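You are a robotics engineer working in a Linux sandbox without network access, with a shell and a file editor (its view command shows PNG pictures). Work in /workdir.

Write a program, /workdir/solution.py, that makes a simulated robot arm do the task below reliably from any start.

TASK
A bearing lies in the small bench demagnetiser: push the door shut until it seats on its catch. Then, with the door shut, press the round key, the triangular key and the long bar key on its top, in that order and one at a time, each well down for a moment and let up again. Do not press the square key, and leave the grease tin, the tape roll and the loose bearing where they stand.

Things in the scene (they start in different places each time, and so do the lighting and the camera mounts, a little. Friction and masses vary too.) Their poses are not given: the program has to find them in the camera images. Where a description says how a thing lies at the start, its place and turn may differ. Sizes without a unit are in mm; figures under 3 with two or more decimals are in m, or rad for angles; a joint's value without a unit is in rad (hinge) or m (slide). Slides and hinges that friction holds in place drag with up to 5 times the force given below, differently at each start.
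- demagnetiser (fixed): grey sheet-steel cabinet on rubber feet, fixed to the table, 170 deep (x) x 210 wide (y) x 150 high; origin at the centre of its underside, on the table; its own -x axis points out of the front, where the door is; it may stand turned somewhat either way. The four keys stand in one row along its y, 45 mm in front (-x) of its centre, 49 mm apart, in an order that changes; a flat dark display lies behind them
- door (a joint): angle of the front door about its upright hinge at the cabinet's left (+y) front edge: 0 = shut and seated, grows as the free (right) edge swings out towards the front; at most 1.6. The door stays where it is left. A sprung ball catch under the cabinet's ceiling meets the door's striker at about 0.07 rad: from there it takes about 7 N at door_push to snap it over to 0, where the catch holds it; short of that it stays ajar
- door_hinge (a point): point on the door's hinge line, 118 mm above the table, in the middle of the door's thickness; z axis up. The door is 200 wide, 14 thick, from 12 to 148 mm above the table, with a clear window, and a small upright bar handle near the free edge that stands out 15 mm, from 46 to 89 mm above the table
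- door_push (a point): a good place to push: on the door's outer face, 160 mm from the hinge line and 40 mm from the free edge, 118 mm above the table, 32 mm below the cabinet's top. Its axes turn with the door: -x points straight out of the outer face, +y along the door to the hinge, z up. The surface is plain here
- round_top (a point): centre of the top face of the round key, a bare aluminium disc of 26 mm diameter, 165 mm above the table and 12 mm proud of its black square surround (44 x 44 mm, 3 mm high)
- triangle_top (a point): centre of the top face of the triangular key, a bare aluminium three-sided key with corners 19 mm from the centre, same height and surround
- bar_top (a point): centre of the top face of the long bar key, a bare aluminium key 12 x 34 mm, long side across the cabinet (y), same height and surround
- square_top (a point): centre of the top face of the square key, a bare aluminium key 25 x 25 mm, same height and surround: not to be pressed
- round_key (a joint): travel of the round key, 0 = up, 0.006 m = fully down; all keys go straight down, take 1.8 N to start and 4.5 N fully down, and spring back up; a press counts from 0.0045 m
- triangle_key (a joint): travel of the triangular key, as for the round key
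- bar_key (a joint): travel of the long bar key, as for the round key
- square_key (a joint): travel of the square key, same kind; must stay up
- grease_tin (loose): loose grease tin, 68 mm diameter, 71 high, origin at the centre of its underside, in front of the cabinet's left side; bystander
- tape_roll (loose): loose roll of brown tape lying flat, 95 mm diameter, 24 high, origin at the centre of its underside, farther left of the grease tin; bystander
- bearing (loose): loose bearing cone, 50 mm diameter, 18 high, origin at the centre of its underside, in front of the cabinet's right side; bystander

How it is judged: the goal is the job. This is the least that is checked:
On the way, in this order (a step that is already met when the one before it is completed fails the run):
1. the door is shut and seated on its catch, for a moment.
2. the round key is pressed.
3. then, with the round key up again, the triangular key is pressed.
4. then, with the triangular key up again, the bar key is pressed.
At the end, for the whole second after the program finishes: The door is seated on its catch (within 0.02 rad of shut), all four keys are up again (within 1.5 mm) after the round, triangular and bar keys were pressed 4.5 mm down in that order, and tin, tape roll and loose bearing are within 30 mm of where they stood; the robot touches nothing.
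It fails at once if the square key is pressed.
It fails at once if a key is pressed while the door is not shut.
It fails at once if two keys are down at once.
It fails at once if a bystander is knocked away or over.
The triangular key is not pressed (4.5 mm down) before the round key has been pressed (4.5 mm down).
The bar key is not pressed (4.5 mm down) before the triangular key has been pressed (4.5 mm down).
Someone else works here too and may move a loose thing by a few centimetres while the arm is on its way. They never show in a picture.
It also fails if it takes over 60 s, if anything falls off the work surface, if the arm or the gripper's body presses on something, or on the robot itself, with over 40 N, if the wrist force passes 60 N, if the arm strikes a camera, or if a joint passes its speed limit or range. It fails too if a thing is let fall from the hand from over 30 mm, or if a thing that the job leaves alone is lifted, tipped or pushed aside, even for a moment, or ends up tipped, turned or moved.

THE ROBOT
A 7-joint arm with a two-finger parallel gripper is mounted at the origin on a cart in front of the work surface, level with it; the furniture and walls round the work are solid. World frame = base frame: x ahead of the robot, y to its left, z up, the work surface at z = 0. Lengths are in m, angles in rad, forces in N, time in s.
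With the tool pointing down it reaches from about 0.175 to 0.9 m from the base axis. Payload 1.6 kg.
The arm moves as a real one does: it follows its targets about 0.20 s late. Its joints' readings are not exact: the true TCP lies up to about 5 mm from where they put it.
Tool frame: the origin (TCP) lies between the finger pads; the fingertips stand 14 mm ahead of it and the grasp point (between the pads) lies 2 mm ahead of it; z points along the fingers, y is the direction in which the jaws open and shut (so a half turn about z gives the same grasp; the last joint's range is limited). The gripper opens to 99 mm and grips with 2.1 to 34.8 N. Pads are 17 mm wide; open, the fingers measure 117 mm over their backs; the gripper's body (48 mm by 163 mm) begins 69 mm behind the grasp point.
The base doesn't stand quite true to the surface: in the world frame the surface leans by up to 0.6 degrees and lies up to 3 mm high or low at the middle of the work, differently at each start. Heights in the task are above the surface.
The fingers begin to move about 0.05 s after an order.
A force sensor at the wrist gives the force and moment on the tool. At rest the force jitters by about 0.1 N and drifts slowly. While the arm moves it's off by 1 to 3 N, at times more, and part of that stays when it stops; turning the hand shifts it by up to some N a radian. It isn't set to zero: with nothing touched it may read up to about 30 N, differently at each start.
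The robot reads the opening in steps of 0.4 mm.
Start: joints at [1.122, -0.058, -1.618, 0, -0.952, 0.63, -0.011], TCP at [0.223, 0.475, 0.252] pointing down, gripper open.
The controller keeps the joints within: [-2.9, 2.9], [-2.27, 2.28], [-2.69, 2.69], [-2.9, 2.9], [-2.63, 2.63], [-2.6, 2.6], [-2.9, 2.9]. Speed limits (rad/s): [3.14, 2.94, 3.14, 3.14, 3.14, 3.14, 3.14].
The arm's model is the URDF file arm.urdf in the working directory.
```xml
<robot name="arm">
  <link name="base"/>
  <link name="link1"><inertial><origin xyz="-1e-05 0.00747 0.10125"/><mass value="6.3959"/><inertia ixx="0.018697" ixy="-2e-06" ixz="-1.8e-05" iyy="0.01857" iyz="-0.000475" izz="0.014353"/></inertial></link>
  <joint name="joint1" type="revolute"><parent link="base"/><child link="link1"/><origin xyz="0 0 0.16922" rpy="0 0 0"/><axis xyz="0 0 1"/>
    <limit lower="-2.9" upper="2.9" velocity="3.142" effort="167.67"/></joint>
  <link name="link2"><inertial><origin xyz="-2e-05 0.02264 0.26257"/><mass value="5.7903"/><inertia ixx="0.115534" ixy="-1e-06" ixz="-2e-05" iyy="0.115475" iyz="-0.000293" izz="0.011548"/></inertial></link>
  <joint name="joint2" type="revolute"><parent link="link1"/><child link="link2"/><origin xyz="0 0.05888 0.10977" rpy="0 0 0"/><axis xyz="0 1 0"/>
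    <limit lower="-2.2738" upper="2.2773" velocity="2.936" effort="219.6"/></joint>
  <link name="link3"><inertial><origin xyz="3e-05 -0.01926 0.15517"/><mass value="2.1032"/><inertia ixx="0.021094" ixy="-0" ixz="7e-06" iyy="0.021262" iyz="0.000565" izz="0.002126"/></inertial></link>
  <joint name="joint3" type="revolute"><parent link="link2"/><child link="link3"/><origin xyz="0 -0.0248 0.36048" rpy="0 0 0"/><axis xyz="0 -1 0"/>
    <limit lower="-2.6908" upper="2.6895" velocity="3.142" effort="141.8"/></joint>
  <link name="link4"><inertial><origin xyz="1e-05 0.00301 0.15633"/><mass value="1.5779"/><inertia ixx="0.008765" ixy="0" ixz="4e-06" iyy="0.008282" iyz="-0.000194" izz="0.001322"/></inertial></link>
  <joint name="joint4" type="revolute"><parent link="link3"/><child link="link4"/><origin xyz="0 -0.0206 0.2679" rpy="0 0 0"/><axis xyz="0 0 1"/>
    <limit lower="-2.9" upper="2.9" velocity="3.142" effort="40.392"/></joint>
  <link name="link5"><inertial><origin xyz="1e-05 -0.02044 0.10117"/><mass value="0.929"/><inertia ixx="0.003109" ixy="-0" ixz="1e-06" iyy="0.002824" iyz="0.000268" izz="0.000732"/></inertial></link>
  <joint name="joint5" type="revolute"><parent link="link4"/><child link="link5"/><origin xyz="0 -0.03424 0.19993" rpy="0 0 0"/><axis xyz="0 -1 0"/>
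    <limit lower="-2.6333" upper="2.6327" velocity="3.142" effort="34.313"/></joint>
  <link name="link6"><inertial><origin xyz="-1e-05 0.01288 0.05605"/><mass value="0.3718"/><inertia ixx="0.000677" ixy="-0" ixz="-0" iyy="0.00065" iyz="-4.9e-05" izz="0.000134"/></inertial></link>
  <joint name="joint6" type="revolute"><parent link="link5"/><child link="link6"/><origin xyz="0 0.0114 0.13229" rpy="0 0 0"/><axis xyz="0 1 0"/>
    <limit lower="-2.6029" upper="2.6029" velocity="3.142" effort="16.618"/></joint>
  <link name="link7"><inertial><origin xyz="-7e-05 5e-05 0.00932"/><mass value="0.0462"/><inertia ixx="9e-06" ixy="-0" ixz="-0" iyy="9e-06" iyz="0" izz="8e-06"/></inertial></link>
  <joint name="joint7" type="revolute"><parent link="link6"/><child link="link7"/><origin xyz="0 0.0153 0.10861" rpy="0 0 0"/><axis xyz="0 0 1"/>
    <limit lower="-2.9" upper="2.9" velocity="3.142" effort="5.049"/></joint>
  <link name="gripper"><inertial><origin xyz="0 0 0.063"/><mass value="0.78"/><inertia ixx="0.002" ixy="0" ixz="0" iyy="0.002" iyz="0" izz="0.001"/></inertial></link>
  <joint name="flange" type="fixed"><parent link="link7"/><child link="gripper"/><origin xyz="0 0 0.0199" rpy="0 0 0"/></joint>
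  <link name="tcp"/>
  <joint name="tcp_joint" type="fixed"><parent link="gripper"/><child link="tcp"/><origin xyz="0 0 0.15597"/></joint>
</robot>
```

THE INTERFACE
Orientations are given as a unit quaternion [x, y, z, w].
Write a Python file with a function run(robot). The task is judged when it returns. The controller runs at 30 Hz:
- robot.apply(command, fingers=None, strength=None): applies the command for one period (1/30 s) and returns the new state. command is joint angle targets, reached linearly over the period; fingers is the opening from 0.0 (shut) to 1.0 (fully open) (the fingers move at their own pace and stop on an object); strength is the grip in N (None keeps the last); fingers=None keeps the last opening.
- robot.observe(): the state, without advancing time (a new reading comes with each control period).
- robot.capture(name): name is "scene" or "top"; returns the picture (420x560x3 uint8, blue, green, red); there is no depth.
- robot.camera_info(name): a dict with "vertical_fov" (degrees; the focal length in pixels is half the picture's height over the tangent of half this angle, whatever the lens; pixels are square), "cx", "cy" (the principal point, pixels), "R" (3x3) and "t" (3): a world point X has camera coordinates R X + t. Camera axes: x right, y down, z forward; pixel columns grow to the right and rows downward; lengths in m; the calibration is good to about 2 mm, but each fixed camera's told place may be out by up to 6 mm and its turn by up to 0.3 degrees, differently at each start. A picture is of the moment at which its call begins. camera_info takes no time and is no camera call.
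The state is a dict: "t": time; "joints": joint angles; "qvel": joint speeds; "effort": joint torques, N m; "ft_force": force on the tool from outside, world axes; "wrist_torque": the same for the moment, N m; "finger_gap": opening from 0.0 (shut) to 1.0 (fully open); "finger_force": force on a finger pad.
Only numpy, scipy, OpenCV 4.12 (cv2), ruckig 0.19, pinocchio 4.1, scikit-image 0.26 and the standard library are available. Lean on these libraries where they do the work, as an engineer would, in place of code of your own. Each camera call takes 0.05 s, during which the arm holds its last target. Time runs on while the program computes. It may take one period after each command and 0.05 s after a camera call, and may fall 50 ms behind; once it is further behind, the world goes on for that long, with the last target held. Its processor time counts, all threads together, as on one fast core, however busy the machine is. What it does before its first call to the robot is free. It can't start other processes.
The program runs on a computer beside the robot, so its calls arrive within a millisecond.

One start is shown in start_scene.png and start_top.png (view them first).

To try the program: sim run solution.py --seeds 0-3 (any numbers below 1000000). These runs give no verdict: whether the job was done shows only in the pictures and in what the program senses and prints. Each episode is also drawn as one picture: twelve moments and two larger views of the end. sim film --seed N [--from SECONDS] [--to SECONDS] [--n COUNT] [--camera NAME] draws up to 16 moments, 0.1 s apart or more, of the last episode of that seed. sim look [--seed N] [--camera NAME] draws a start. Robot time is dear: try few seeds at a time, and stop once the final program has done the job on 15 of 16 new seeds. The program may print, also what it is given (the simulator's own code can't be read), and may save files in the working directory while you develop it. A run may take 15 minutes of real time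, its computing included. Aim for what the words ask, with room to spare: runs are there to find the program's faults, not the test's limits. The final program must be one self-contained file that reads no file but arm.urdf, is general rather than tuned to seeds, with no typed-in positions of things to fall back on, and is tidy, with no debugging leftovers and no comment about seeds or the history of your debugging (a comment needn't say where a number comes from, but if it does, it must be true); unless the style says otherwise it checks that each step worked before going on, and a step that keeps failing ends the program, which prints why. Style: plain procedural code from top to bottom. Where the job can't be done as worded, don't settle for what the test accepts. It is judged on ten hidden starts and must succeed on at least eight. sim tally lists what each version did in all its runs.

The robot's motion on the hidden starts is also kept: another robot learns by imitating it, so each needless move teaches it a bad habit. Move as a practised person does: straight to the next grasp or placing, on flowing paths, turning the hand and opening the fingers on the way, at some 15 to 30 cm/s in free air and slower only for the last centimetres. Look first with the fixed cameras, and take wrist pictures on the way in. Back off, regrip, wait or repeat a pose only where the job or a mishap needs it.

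View /workdir/start_scene.png

View /workdir/start_top.png

```bash
cd /workdir; ls -la; sim --help; nproc; python3 --version; cat arm.urdf | wc
```

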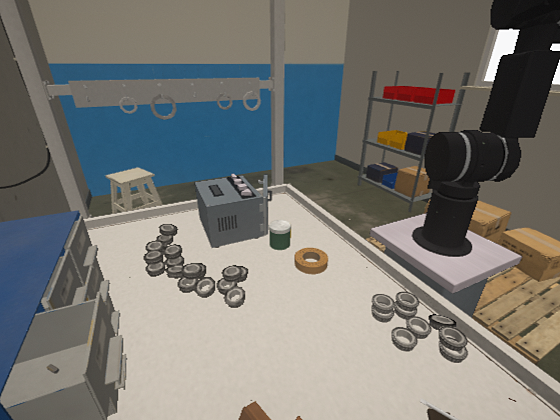

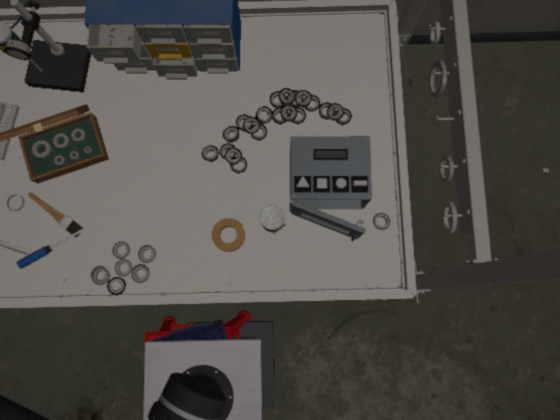

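```text
total 640
drwxr-xr-x  3 agent agent   4096 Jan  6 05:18 .
drwxr-xr-x 23 root  root    4096 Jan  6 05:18 ..
-rw-r--r--  1 agent agent   3472 Jan  1  1970 arm.urdf
drwxr-xr-x  2 agent agent   4096 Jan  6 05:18 pics
-rw-r--r--  1 agent agent 336549 Jan  1  1970 start_scene.png
-rw-r--r--  1 agent agent 298894 Jan  1  1970 start_top.png
usage: sim [-h] {run,look,film,tally} ...

positional arguments:
  {run,look,film,tally}

options:
  -h, --help            show this help message and exit
4
Python 3.13.15
     27     255    3472
```

```bash
cd /workdir; sim run --help; sim look --help; sim film --help; ls pics; for s in 1 2 3 4 5 6 7 8; do sim look --seed $s; done; ls pics
```

```text
usage: sim run [-h] [--seeds SEEDS] [--film] program

positional arguments:
  program

options:
  -h, --help     show this help message and exit
  --seeds SEEDS
  --film
usage: sim look [-h] [--seed SEED] [--camera CAMERA]

options:
  -h, --help       show this help message and exit
  --seed SEED
  --camera CAMERA
usage: sim film [-h] [--seed SEED] [--from START] [--to STOP] [--n N]
                [--camera CAMERA]

options:
  -h, --help       show this help message and exit
  --seed SEED
  --from START
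  --to STOP
  --n N
  --camera CAMERA
picture: /workdir/pics/look_1.png
picture: /workdir/pics/look_2.png
picture: /workdir/pics/look_3.png
picture: /workdir/pics/look_4.png
picture: /workdir/pics/look_5.png
picture: /workdir/pics/look_6.png
picture: /workdir/pics/look_7.png
picture: /workdir/pics/look_8.png
look_1.png
look_2.png
look_3.png
look_4.png
look_5.png
look_6.png
look_7.png
look_8.png
```

View /workdir/pics/look_1.png

```bash
cd /workdir; python3 -c "
import cv2
for i in range(1,9): print(cv2.imread(f'pics/look_{i}.png').shape)"
```

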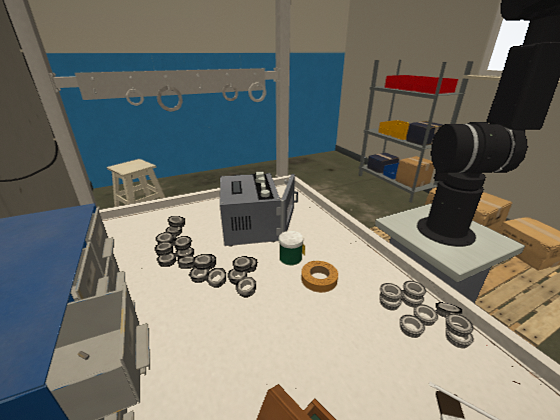

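```text
(420, 560, 3)
(420, 560, 3)
(420, 560, 3)
(420, 560, 3)
(420, 560, 3)
(420, 560, 3)
(420, 560, 3)
(420, 560, 3)
```

```bash
cd /workdir; mkdir -p data dev; cat > dev/grab.py <<'E'
import pickle, time, numpy as np
def run(robot):
    d={'state':robot.observe()}
    for n in ('top','scene'):
        d[n]=robot.capture(n); d[n+'_info']=robot.camera_info(n)
    d['top2']=robot.capture('top')
    k=int(d['top'].astype(np.int64).sum())
    pickle.dump(d,open(f'data/g_{k}.pkl','wb'))
    print(k,d['top_info'],d['scene_info'],d['state'])
E
sim run dev/grab.py --seeds 0-3; ls data
```

```text
seed 0: ran (1.45 s)
  peaks (forces smoothed over 0.04 s; joint_speed as a share of its limit): {'wrist_N': 0.03, 'joint_speed': 0.0}
  printed:
    63210341 {'vertical_fov': 45.62854017141771, 'cx': 277.931895551187, 'cy': 212.25999484520472, 'R': array([[ 0.00259113, -0.99999147, -0.0032179 ],
           [-0.98369305, -0.00197017, -0.17984466],
           [ 0.17983678,  0.00363143, -0.98368976]]), 't': array([-0.1924748,  0.5161313,  1.3446344])} {'vertical_fov': 72.52263327722197, 'cx': 277.9131455439121, 'cy': 207.34190341361784, 'R': array([[-0.88588711,  0.46364645, -0.01536264],
           [ 0.22588513,  0.4021992 , -0.88724952],
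           [-0.40519125, -0.7894731 , -0.46103392]]), 't': array([0.52154053, 0.0889038 , 0.92580309])} {'t': 0.0, 'joints': array([ 1.12169827e+00, -5.75923671e-02, -1.61848420e+00,  6.43339970e-05,
           -9.51945486e-01,  6.29796004e-01, -1.12952708e-02]), 'qvel': array([-0.00350831, -0.0013982 , -0.00333289, -0.00042719,  0.00208729,
            0.00515075,  0.00033932]), 'effort': array([-4.34337971e-02, -2.07001551e+01,  2.10732003e+01, -5.67266205e-01,
            1.46378636e+00,  9.44292354e-03,  1.58248473e-02]), 'ft_force': array([ 2.86569645,  5.54411516, -9.28870479]), 'wrist_torque': array([ 0.24593827, -0.03164323,  0.0549696 ]), 'finger_force': 0.0, 'finger_gap': 0.9991525423728813}
seed 1: ran (1.45 s)
  peaks (forces smoothed over 0.04 s; joint_speed as a share of its limit): {'wrist_N': 0.02, 'joint_speed': 0.0}
  printed:
    61074278 {'vertical_fov': 45.62854017141771, 'cx': 277.931895551187, 'cy': 212.25999484520472, 'R': array([[-0.01905395, -0.99980858,  0.00444396],
           [-0.98885994,  0.01818865, -0.14773351],
           [ 0.1476244 , -0.00720937, -0.98901722]]), 't': array([-0.19931927,  0.48631244,  1.3514345 ])} {'vertical_fov': 72.52263327722197, 'cx': 277.9131455439121, 'cy': 207.34190341361784, 'R': array([[-0.90321638,  0.42914216,  0.00609798],
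           [ 0.19910838,  0.43156597, -0.87983332],
           [-0.38020525, -0.7934657 , -0.47524325]]), 't': array([0.54945544, 0.07419525, 0.9359656 ])} {'t': 0.0, 'joints': array([ 1.12170350e+00, -5.72281634e-02, -1.61848785e+00,  6.38996200e-05,
           -9.51947711e-01,  6.29812651e-01, -1.13013854e-02]), 'qvel': array([-2.83614092e-03, -5.55876089e-05,  4.30755821e-03,  2.96610031e-03,
            1.56113876e-03,  2.80859783e-03,  1.46806218e-03]), 'effort': array([-1.76235512e-01, -1.88926200e+01,  2.11085265e+01, -5.64468056e-01,
            1.51061333e+00,  1.72788591e-03,  1.55303892e-02]), 'ft_force': array([ 0.83562458, -5.25952344, -2.39452087]), 'wrist_torque': array([ 0.00681028, -0.03923533,  0.07116683]), 'finger_force': 0.0, 'finger_gap': 0.9991525423728813}
seed 2: ran (1.45 s)
  peaks (forces smoothed over 0.04 s; joint_speed as a share of its limit): {'wrist_N': 0.02, 'joint_speed': 0.0}
  printed:
    62928539 {'vertical_fov': 45.62854017141771, 'cx': 277.931895551187, 'cy': 212.25999484520472, 'R': array([[-0.02901062, -0.99946789, -0.01491035],
           [-0.98374886,  0.03119221, -0.17681978],
           [ 0.17719078,  0.00953839, -0.9841303 ]]), 't': array([-0.18788106,  0.50619012,  1.37048991])} {'vertical_fov': 72.52263327722197, 'cx': 277.9131455439121, 'cy': 207.34190341361784, 'R': array([[-0.90182875,  0.43201327,  0.00833328],
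           [ 0.20242142,  0.43943671, -0.8751691 ],
           [-0.38174662, -0.78756581, -0.4837454 ]]), 't': array([0.53201841, 0.09258409, 0.91777414])} {'t': 0.0, 'joints': array([ 1.12170444e+00, -5.75895457e-02, -1.61848656e+00,  6.30225357e-05,
           -9.51946751e-01,  6.29804672e-01, -1.12992646e-02]), 'qvel': array([ 0.00200836,  0.00117981,  0.00205582, -0.0028853 ,  0.00184657,
            0.00144792,  0.00035975]), 'effort': array([-1.11751140e-02, -2.07652683e+01,  2.10489468e+01, -5.63007112e-01,
            1.46075201e+00,  1.43376301e-02, -2.74800085e-03]), 'ft_force': array([-0.21393666, -2.02545359, -7.96443779]), 'wrist_torque': array([-0.04496796, -0.10184055,  0.02572014]), 'finger_force': 0.0, 'finger_gap': 0.9991525423728813}
seed 3: ran (1.45 s)
  peaks (forces smoothed over 0.04 s; joint_speed as a share of its limit): {'wrist_N': 0.02, 'joint_speed': 0.0}
  printed:
    61763525 {'vertical_fov': 45.62854017141771, 'cx': 277.931895551187, 'cy': 212.25999484520472, 'R': array([[-0.01228563, -0.99989431, -0.00777346],
           [-0.98490198,  0.01344319, -0.17259018],
           [ 0.17267644,  0.00553572, -0.98496305]]), 't': array([-0.19699538,  0.49852324,  1.36272831])} {'vertical_fov': 72.52263327722197, 'cx': 277.9131455439121, 'cy': 207.34190341361784, 'R': array([[-0.89657163,  0.44279019,  0.00980656],
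           [ 0.20247215,  0.42946183, -0.8800952 ],
           [-0.39390906, -0.78708283, -0.47469597]]), 't': array([0.52073503, 0.09487091, 0.93684524])} {'t': 0.0, 'joints': array([ 1.12169817e+00, -5.75891177e-02, -1.61771890e+00,  5.80366203e-05,
           -9.51940224e-01,  6.29801576e-01, -1.12984819e-02]), 'qvel': array([ 0.00030512,  0.00180259, -0.00059396, -0.00179353, -0.00119156,
           -0.00272816,  0.00012145]), 'effort': array([ 1.79103927e-01, -2.07580066e+01,  2.23205681e+01, -5.44131390e-01,
            1.46352262e+00,  2.27834354e-02,  1.91199086e-02]), 'ft_force': array([ 2.60899602, -0.02239962,  0.22038614]), 'wrist_torque': array([-0.00420545, -0.0356635 ,  0.01210461]), 'finger_force': 0.0, 'finger_gap': 0.9991525423728813}
4 run
g_61074278.pkl
g_61763525.pkl
g_62928539.pkl
g_63210341.pkl
```

```bash
cd /workdir; sim run dev/grab.py --seeds 4-15 | grep -E "^    [0-9]+ " | awk '{print $1}' > /tmp/ks; i=4; for k in $(cat /tmp/ks); do mv data/g_$k.pkl data/s$i.pkl; i=$((i+1)); done; i=0; for k in 63210341 61074278 62928539 61763525; do mv data/g_$k.pkl data/s$i.pkl; i=$((i+1)); done
cat > dev/mont.py <<'E'
import pickle,cv2,numpy as np
T=[];S=[]
for i in range(16):
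    d=pickle.load(open(f'data/s{i}.pkl','rb'))
    T.append(cv2.resize(d['top'][100:280,240:420],None,fx=2.5,fy=2.5,interpolation=cv2.INTER_CUBIC))
    S.append(cv2.resize(d['scene'][140:290,170:350],None,fx=2.5,fy=2.5,interpolation=cv2.INTER_CUBIC))
    for n in('top','scene'):
        I=d[n+'_info'];print(n,(-I['R'].T@I['t']).round(3),end=' ')
    print(np.abs(d['top'].astype(int)-d['top2']).std())
for n,L in(('T',T),('S',S)):
    cv2.imwrite(f'/tmp/{n}.png',np.vstack([np.hstack(L[4*r:4*r+4]) for r in range(4)]))
E
python3 dev/mont.py
```

View /tmp/T.png

View /tmp/S.png

```text
top [ 0.266 -0.196  1.415] scene [0.817 0.453 0.514] 0.9858354018517201
top [ 0.278 -0.198  1.409] scene [0.837 0.475 0.507] 1.0127657121729061
top [ 0.25  -0.217  1.435] scene [0.811 0.452 0.521] 1.014652666794574
top [ 0.253 -0.211  1.427] scene [0.817 0.466 0.523] 1.0232962369360175
top [ 0.276 -0.197  1.408] scene [0.831 0.48  0.531] 1.0166224633722032
top [ 0.241 -0.213  1.435] scene [0.822 0.48  0.515] 1.0227801095034612
top [ 0.259 -0.221  1.437] scene [0.838 0.484 0.535] 1.0201268808259247
top [ 0.26  -0.2    1.404] scene [0.801 0.459 0.514] 1.0109708030048876
top [ 0.246 -0.192  1.427] scene [0.804 0.474 0.527] 1.0142507734338755
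top [ 0.248 -0.2    1.435] scene [0.818 0.49  0.502] 1.0220515003436168
top [ 0.265 -0.21   1.441] scene [0.807 0.475 0.508] 0.9235563254509473
top [ 0.238 -0.198  1.402] scene [0.802 0.482 0.525] 1.022925627238141
top [ 0.238 -0.202  1.436] scene [0.829 0.474 0.522] 1.044563451313248
top [ 0.275 -0.219  1.415] scene [0.825 0.471 0.509] 0.9491677929150141
top [ 0.236 -0.2    1.404] scene [0.82  0.474 0.505] 0.9807410118239726
top [ 0.244 -0.228  1.402] scene [0.797 0.466 0.507] 0.9360859517135852
```

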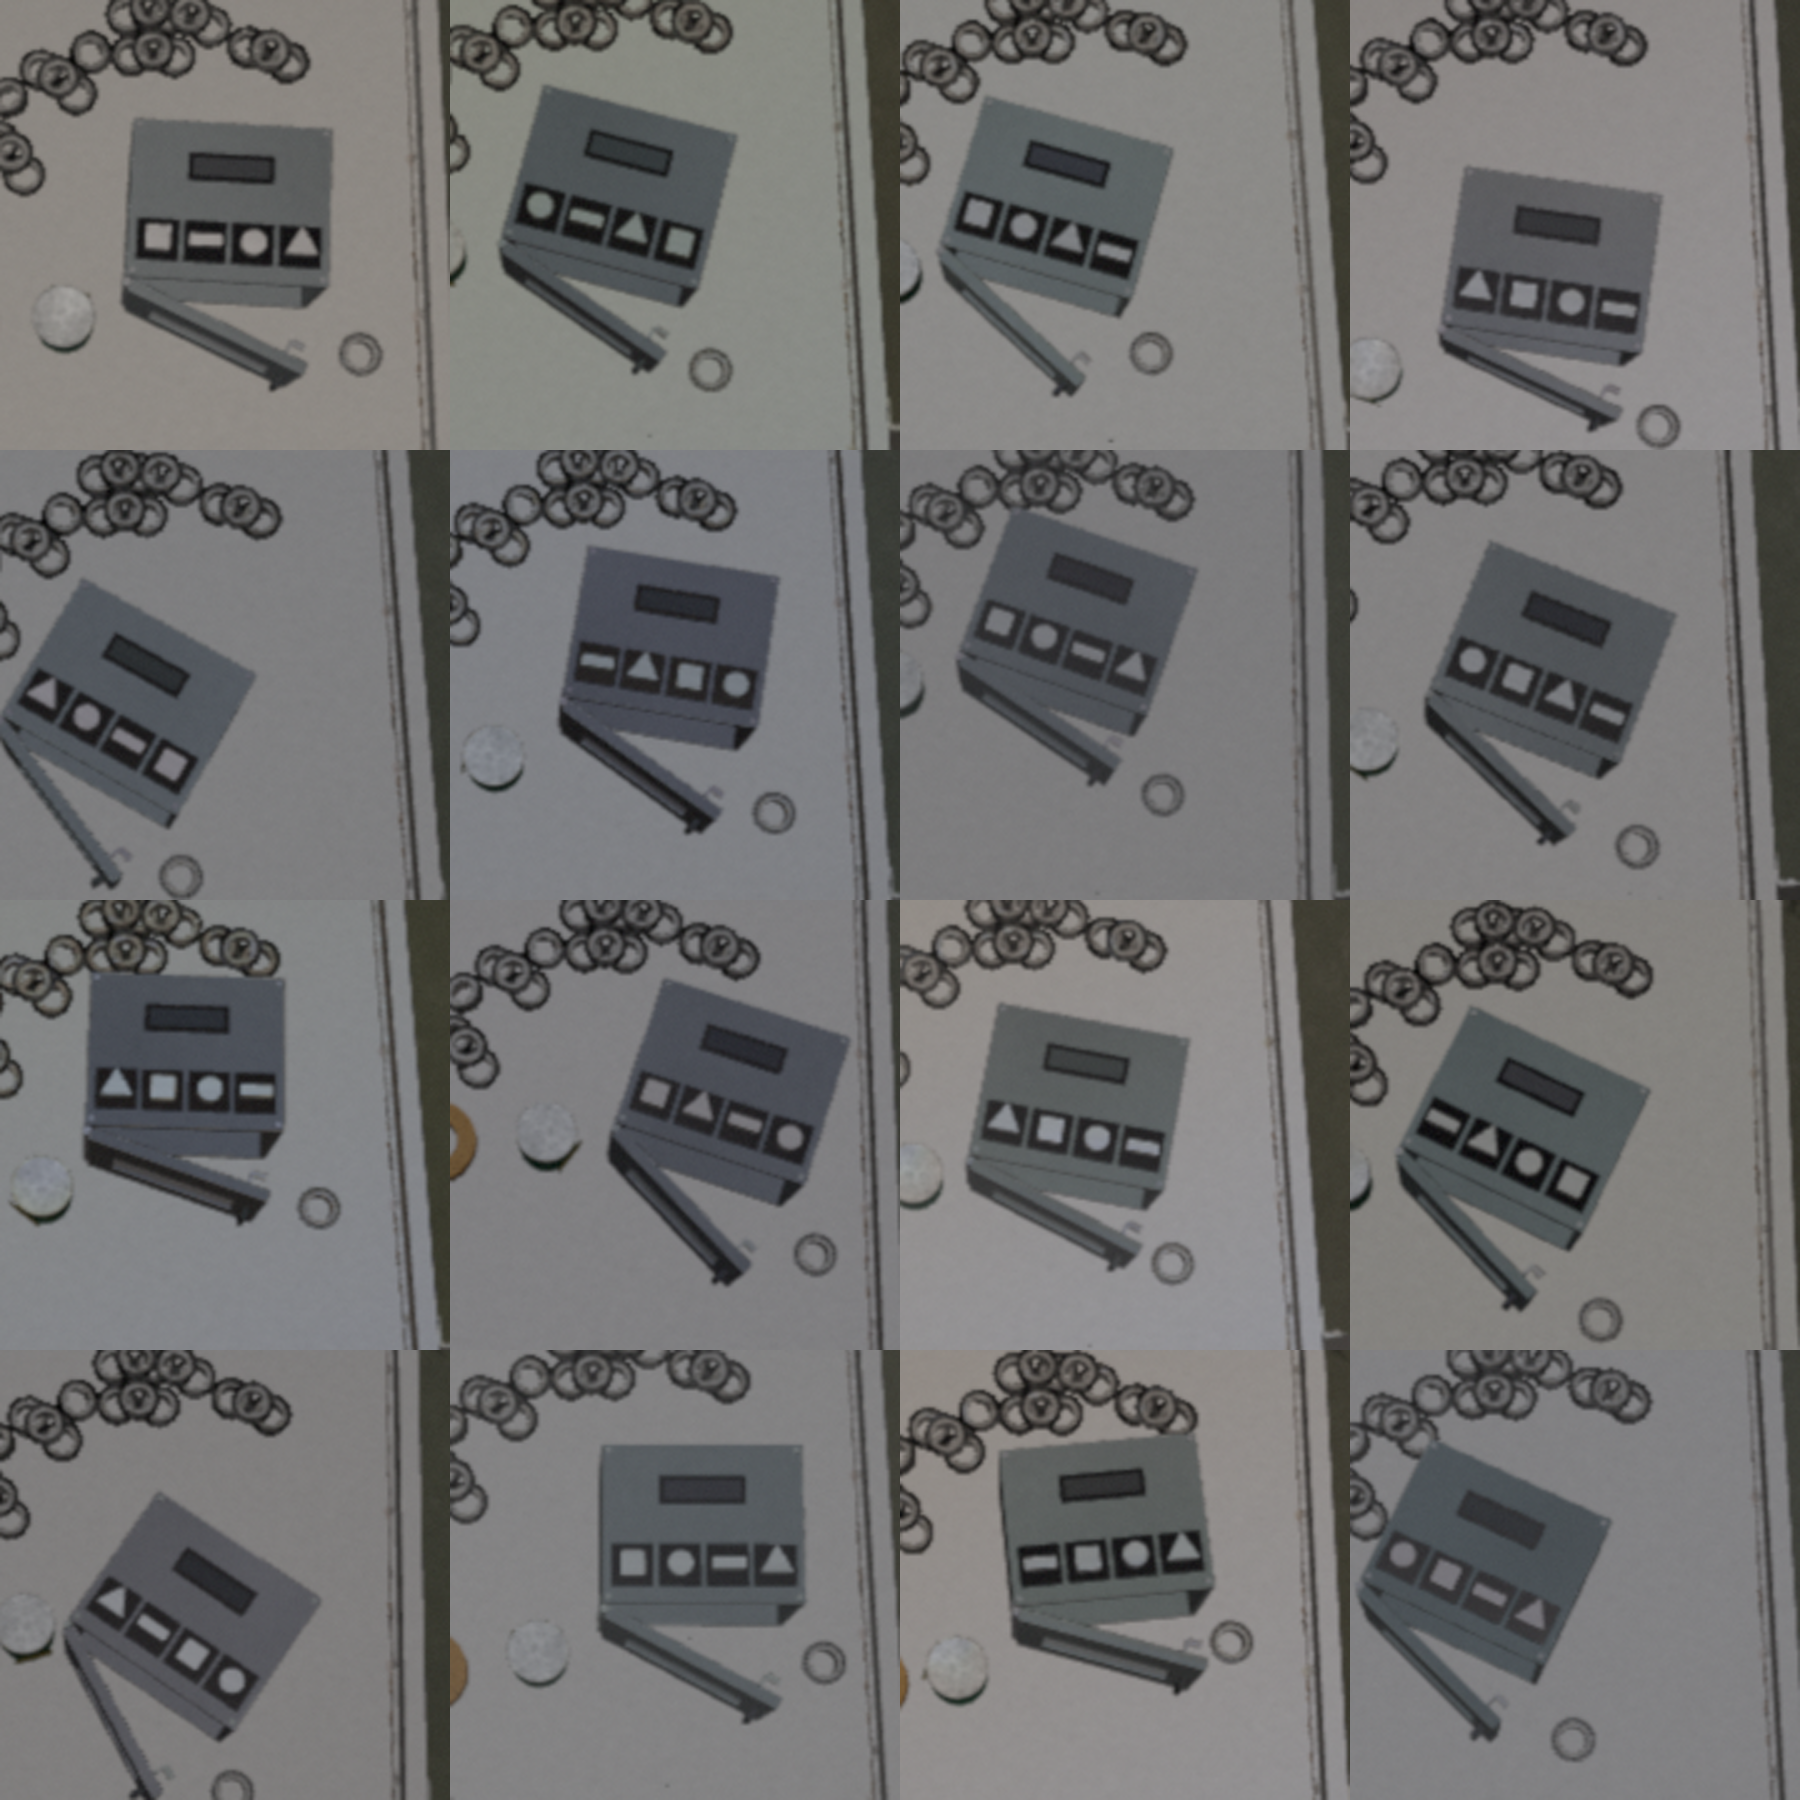

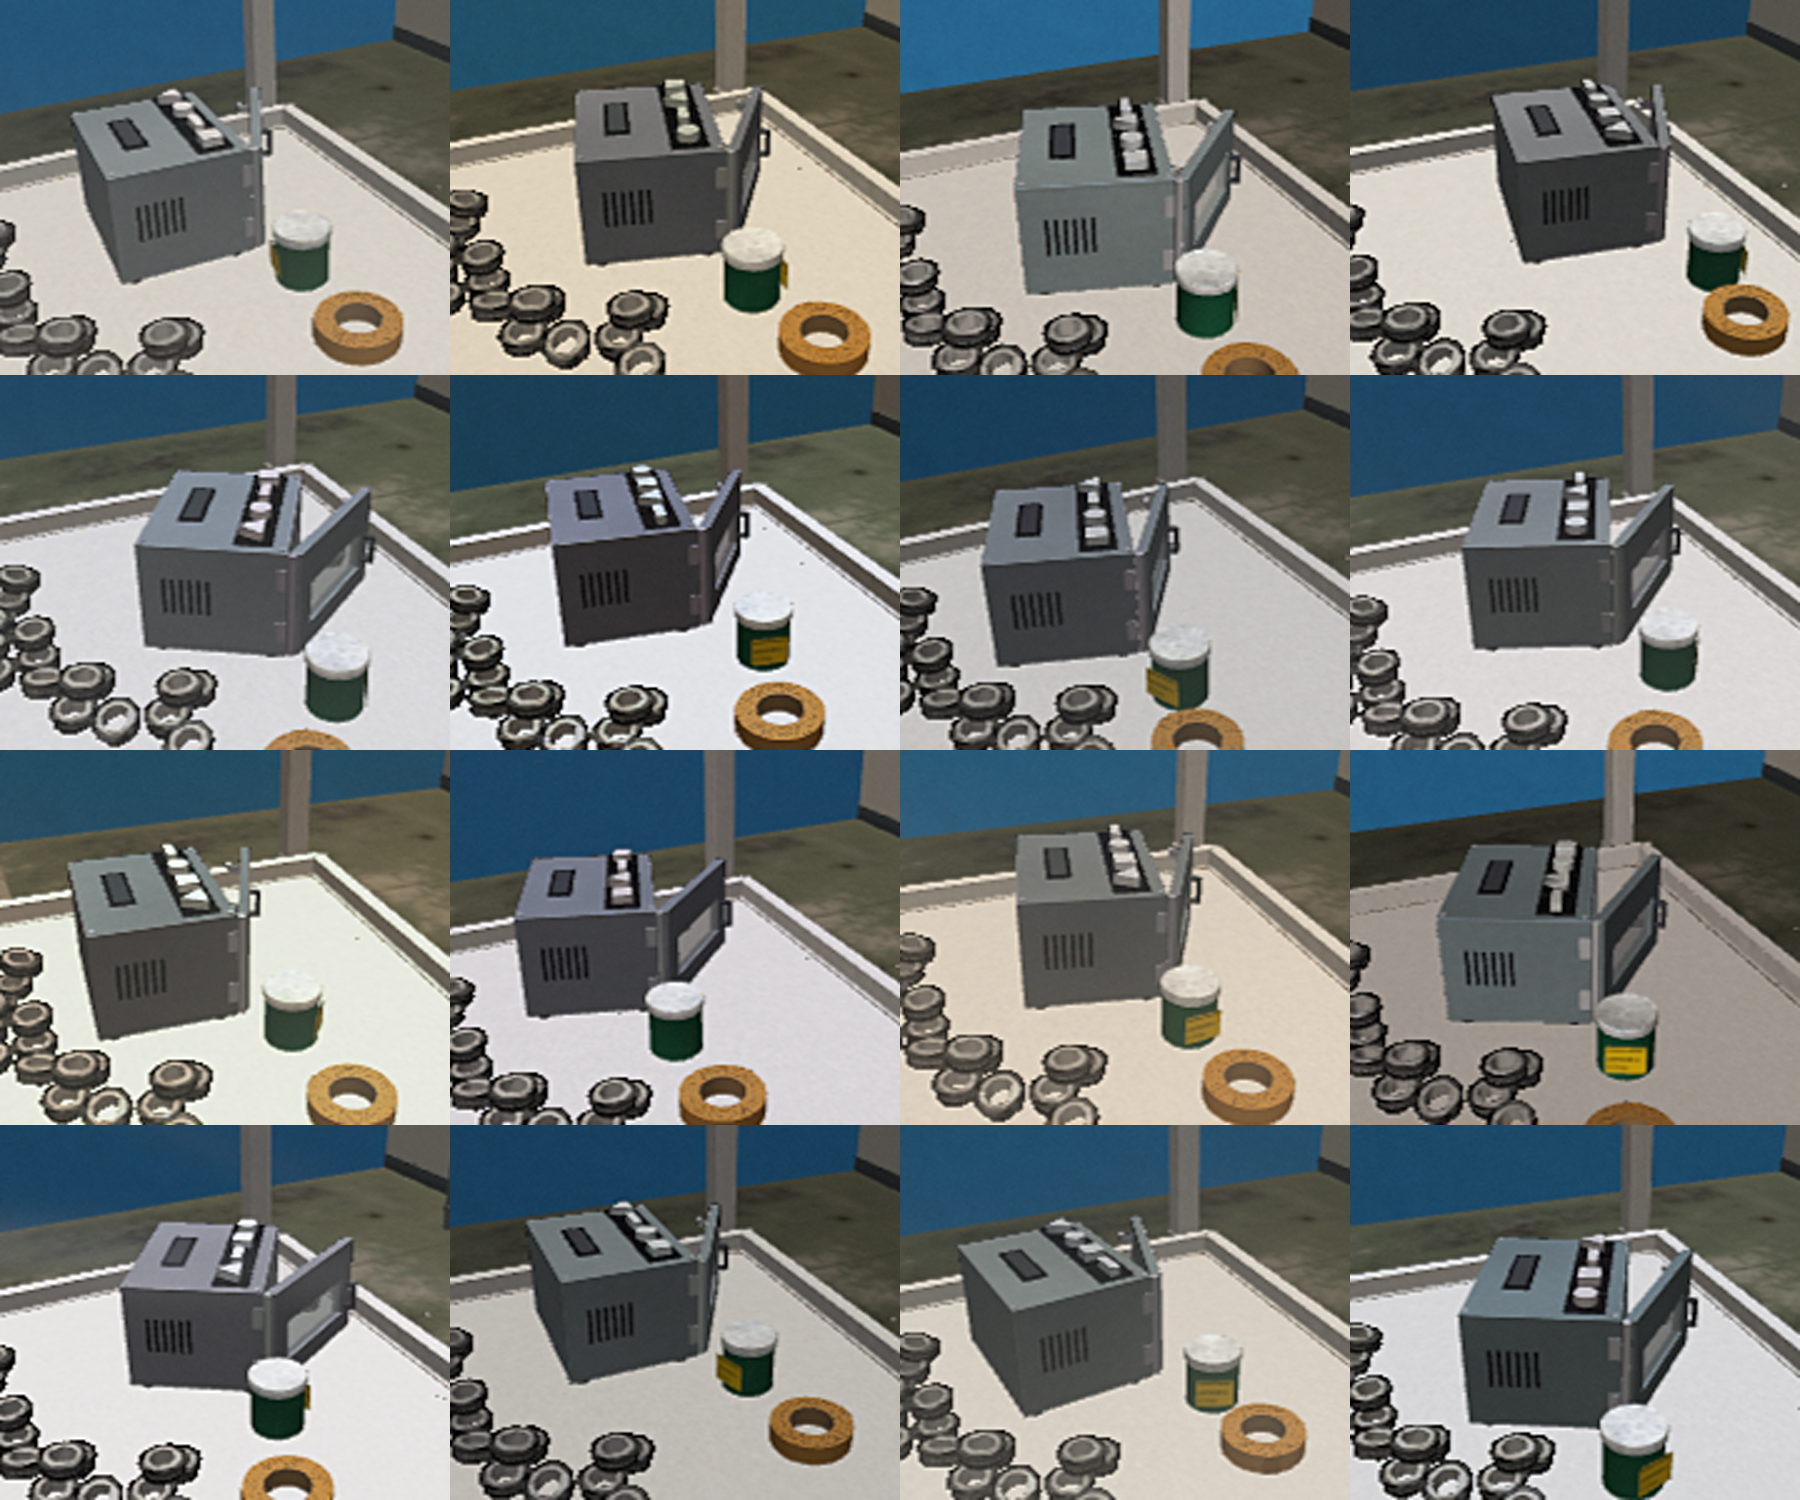

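```bash
cd /workdir; cat > dev/vis.py <<'E'
import itertools
import cv2
import numpy as np
from scipy.optimize import least_squares

TOP_Z, SURROUND_Z, KEY_Z = 0.150, 0.153, 0.165
HALF_DEPTH, HALF_WIDTH = 0.085, 0.105
KEY_X = -0.045
SLOT_Y = 0.049 * np.array([-1.5, -0.5, 0.5, 1.5])
SHAPES = ("round", "triangle", "bar", "square")


def camera_matrix(info, image):
    f = image.shape[0] / 2 / np.tan(np.radians(info["vertical_fov"]) / 2)
    K = np.array([[f, 0, info["cx"]], [0, f, info["cy"]], [0, 0, 1]])
    return K @ np.column_stack([info["R"], info["t"]])


def frame(x, y, yaw):
    c, s = np.cos(yaw), np.sin(yaw)
    return np.array([[c, -s, 0, x], [s, c, 0, y], [0, 0, 1, 0], [0, 0, 0, 1]])


def plan_view(grey, P, z, xs, ys):
    grid = np.array([[0, xs[1] - xs[0], xs[0]], [ys[1] - ys[0], 0, ys[0]], [0, 0, z], [0, 0, 1]])
    return cv2.warpPerspective(grey, P @ grid, (len(ys), len(xs)),
                               flags=cv2.INTER_LINEAR | cv2.WARP_INVERSE_MAP, borderMode=cv2.BORDER_REPLICATE)


def box(x, y, hx, hy):
    return np.maximum(np.abs(x) - hx, np.abs(y) - hy)


def key_outline(shape, x, y):
    if shape == "round":
        return np.hypot(x, y) - 0.013
    if shape == "triangle":
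        return np.maximum(-x, 0.5 * x + np.sqrt(0.75) * np.abs(y)) - 0.0095
    if shape == "bar":
        return box(x, y, 0.006, 0.017)
    return box(x, y, 0.0125, 0.0125)


def inside(d):
    return 0.5 - 0.5 * np.tanh(d / 0.0022)


def rough_cabinet(grey, P):
    step = 0.005
    xs, ys = np.arange(0.1, 0.95, step), np.arange(-0.7, 0.7, step)
    view = plan_view(cv2.GaussianBlur(grey, (0, 0), 0.8), P, SURROUND_Z, xs, ys)
    span = np.arange(-26, 27) * step
    u, v = np.meshgrid(span, span, indexing="ij")
    best = (-1, None)
    for yaw in np.arange(-1.2, 1.21, 0.08):
        x, y = np.cos(yaw) * u + np.sin(yaw) * v, np.cos(yaw) * v - np.sin(yaw) * u
        look = 1 - 0.4 * inside(box(x, y, HALF_DEPTH, HALF_WIDTH))
        look -= 0.3*inside(box(x-0.037,y,0.014,0.043))
        for slot in SLOT_Y:
            look -= 0.4 * inside(box(x - KEY_X, y - slot, 0.022, 0.022))
            look += 0.7 * inside(key_outline("round", x - KEY_X, y - slot))
        _, score, _, (col, row) = cv2.minMaxLoc(cv2.matchTemplate(view, look.astype(np.float32), cv2.TM_CCOEFF_NORMED))
        if score > best[0]:
            best = (score, np.array([xs[row + 26], ys[col + 26], yaw]))
    return best


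def fit_keys(grey, P, pose):
    xs, ys = np.arange(-0.075, -0.0149, 0.002), np.arange(-0.100, 0.1001, 0.002)
    x, y = np.meshgrid(xs - KEY_X, ys, indexing="ij")
    surrounds = sum(inside(box(x, y - s, 0.022, 0.022)) for s in SLOT_Y)
    keys = {(n, i): inside(key_outline(n, x, y - s)) for n in SHAPES for i, s in enumerate(SLOT_Y)}
    def misfit(p, order):
        view = plan_view(grey, P @ frame(*p), KEY_Z, xs, ys).ravel()
        A = np.column_stack([np.ones(x.size), surrounds.ravel(), sum(keys[n, i] for i, n in enumerate(order)).ravel()])
        return (view - A @ np.linalg.lstsq(A, view)[0]) / view.std()
    order = ("round",) * 4
    for _ in range(2):
        pose = least_squares(misfit, pose, args=(order,), jac=lambda p,o: np.column_stack([(misfit(p+d,o)-misfit(p-d,o))/2/d.sum() for d in np.diag([.001,.001,.01])]), max_nfev=8).x
        ranked = sorted((np.mean(misfit(pose, o) ** 2), o) for o in itertools.permutations(SHAPES))
        order = ranked[0][1]
    return pose, order, ranked[0][0], ranked[1][0]

if __name__ == "__main__":
    import pickle, time
    cv2.setNumThreads(1)
    V=[]
    for i in range(16):
        d=pickle.load(open(f'data/s{i}.pkl','rb'))
        t=time.process_time()
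        g=cv2.cvtColor(d['top'],cv2.COLOR_BGR2GRAY).astype(np.float32);P=camera_matrix(d['top_info'],g)
        s,p=rough_cabinet(g,P);t1=time.process_time()
        r=fit_keys(g,P,p)
        print(i,round(s,2),p.round(3),r[0].round(4),r[1],np.round(r[2:],3),round(t1-t,2),round(time.process_time()-t1,2))
        V.append(plan_view(g,P@frame(*r[0]),0.15,np.arange(0.11,-0.24,-0.001),np.arange(0.15,-0.15,-0.001)))
    cv2.imwrite('/tmp/T.png',1.6*np.vstack([np.hstack(V[4*r:4*r+4]) for r in range(4)]))
    cv2.imwrite('/tmp/M.png',1.6*cv2.resize(np.mean(V,0),None,fx=3,fy=3))
E
OMP_NUM_THREADS=1 python3 dev/vis.py
```

View /tmp/T.png

View /tmp/M.png

```text
0 0.87 [0.685 0.35  0.32 ] [0.6846 0.3515 0.3166] ('bar', 'round', 'square', 'triangle') [0.809 0.822] 0.02 0.03
1 0.87 [0.675 0.355 0.32 ] [0.6749 0.3556 0.3204] ('bar', 'round', 'square', 'triangle') [0.81  0.822] 0.02 0.02
2 0.86 [0.685 0.355 0.32 ] [0.6838 0.3544 0.3193] ('bar', 'round', 'square', 'triangle') [0.803 0.817] 0.02 0.02
3 0.87 [0.675 0.345 0.32 ] [0.6754 0.3456 0.3233] ('bar', 'round', 'square', 'triangle') [0.824 0.836] 0.02 0.02
4 0.86 [0.675 0.35  0.32 ] [0.6762 0.3511 0.3155] ('bar', 'round', 'square', 'triangle') [0.811 0.822] 0.02 0.02
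5 0.86 [0.68 0.35 0.32] [0.6785 0.3497 0.3167] ('bar', 'round', 'square', 'triangle') [0.798 0.81 ] 0.02 0.02
6 0.86 [0.675 0.35  0.32 ] [0.6753 0.3503 0.3249] ('bar', 'round', 'square', 'triangle') [0.811 0.82 ] 0.02 0.02
7 0.86 [0.675 0.35  0.32 ] [0.6752 0.3519 0.3248] ('bar', 'round', 'square', 'triangle') [0.806 0.82 ] 0.02 0.02
8 0.86 [0.675 0.345 0.32 ] [0.6759 0.3472 0.3223] ('bar', 'round', 'square', 'triangle') [0.818 0.831] 0.02 0.02
9 0.86 [0.68 0.35 0.32] [0.6824 0.3515 0.3212] ('bar', 'round', 'square', 'triangle') [0.816 0.827] 0.02 0.02
10 0.87 [0.68  0.355 0.32 ] [0.68   0.3536 0.3164] ('bar', 'round', 'square', 'triangle') [0.801 0.808] 0.02 0.02
11 0.86 [0.665 0.345 0.32 ] [0.6657 0.3465 0.3257] ('bar', 'round', 'square', 'triangle') [0.837 0.847] 0.02 0.02
12 0.86 [0.675 0.355 0.32 ] [0.6767 0.355  0.3199] ('bar', 'round', 'square', 'triangle') [0.818 0.828] 0.02 0.02
13 0.86 [0.69  0.355 0.32 ] [0.688  0.3542 0.3218] ('bar', 'round', 'square', 'triangle') [0.816 0.825] 0.02 0.02
14 0.87 [0.67  0.355 0.32 ] [0.6697 0.3561 0.3287] ('bar', 'round', 'square', 'triangle') [0.815 0.828] 0.02 0.02
15 0.86 [0.675 0.35  0.32 ] [0.6761 0.3511 0.3192] ('bar', 'round', 'square', 'triangle') [0.806 0.816] 0.02 0.02
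[ WARN:0@0.987] global loadsave.cpp:1063 imwrite_ Unsupported depth image for selected encoder is fallbacked to CV_8U.
```

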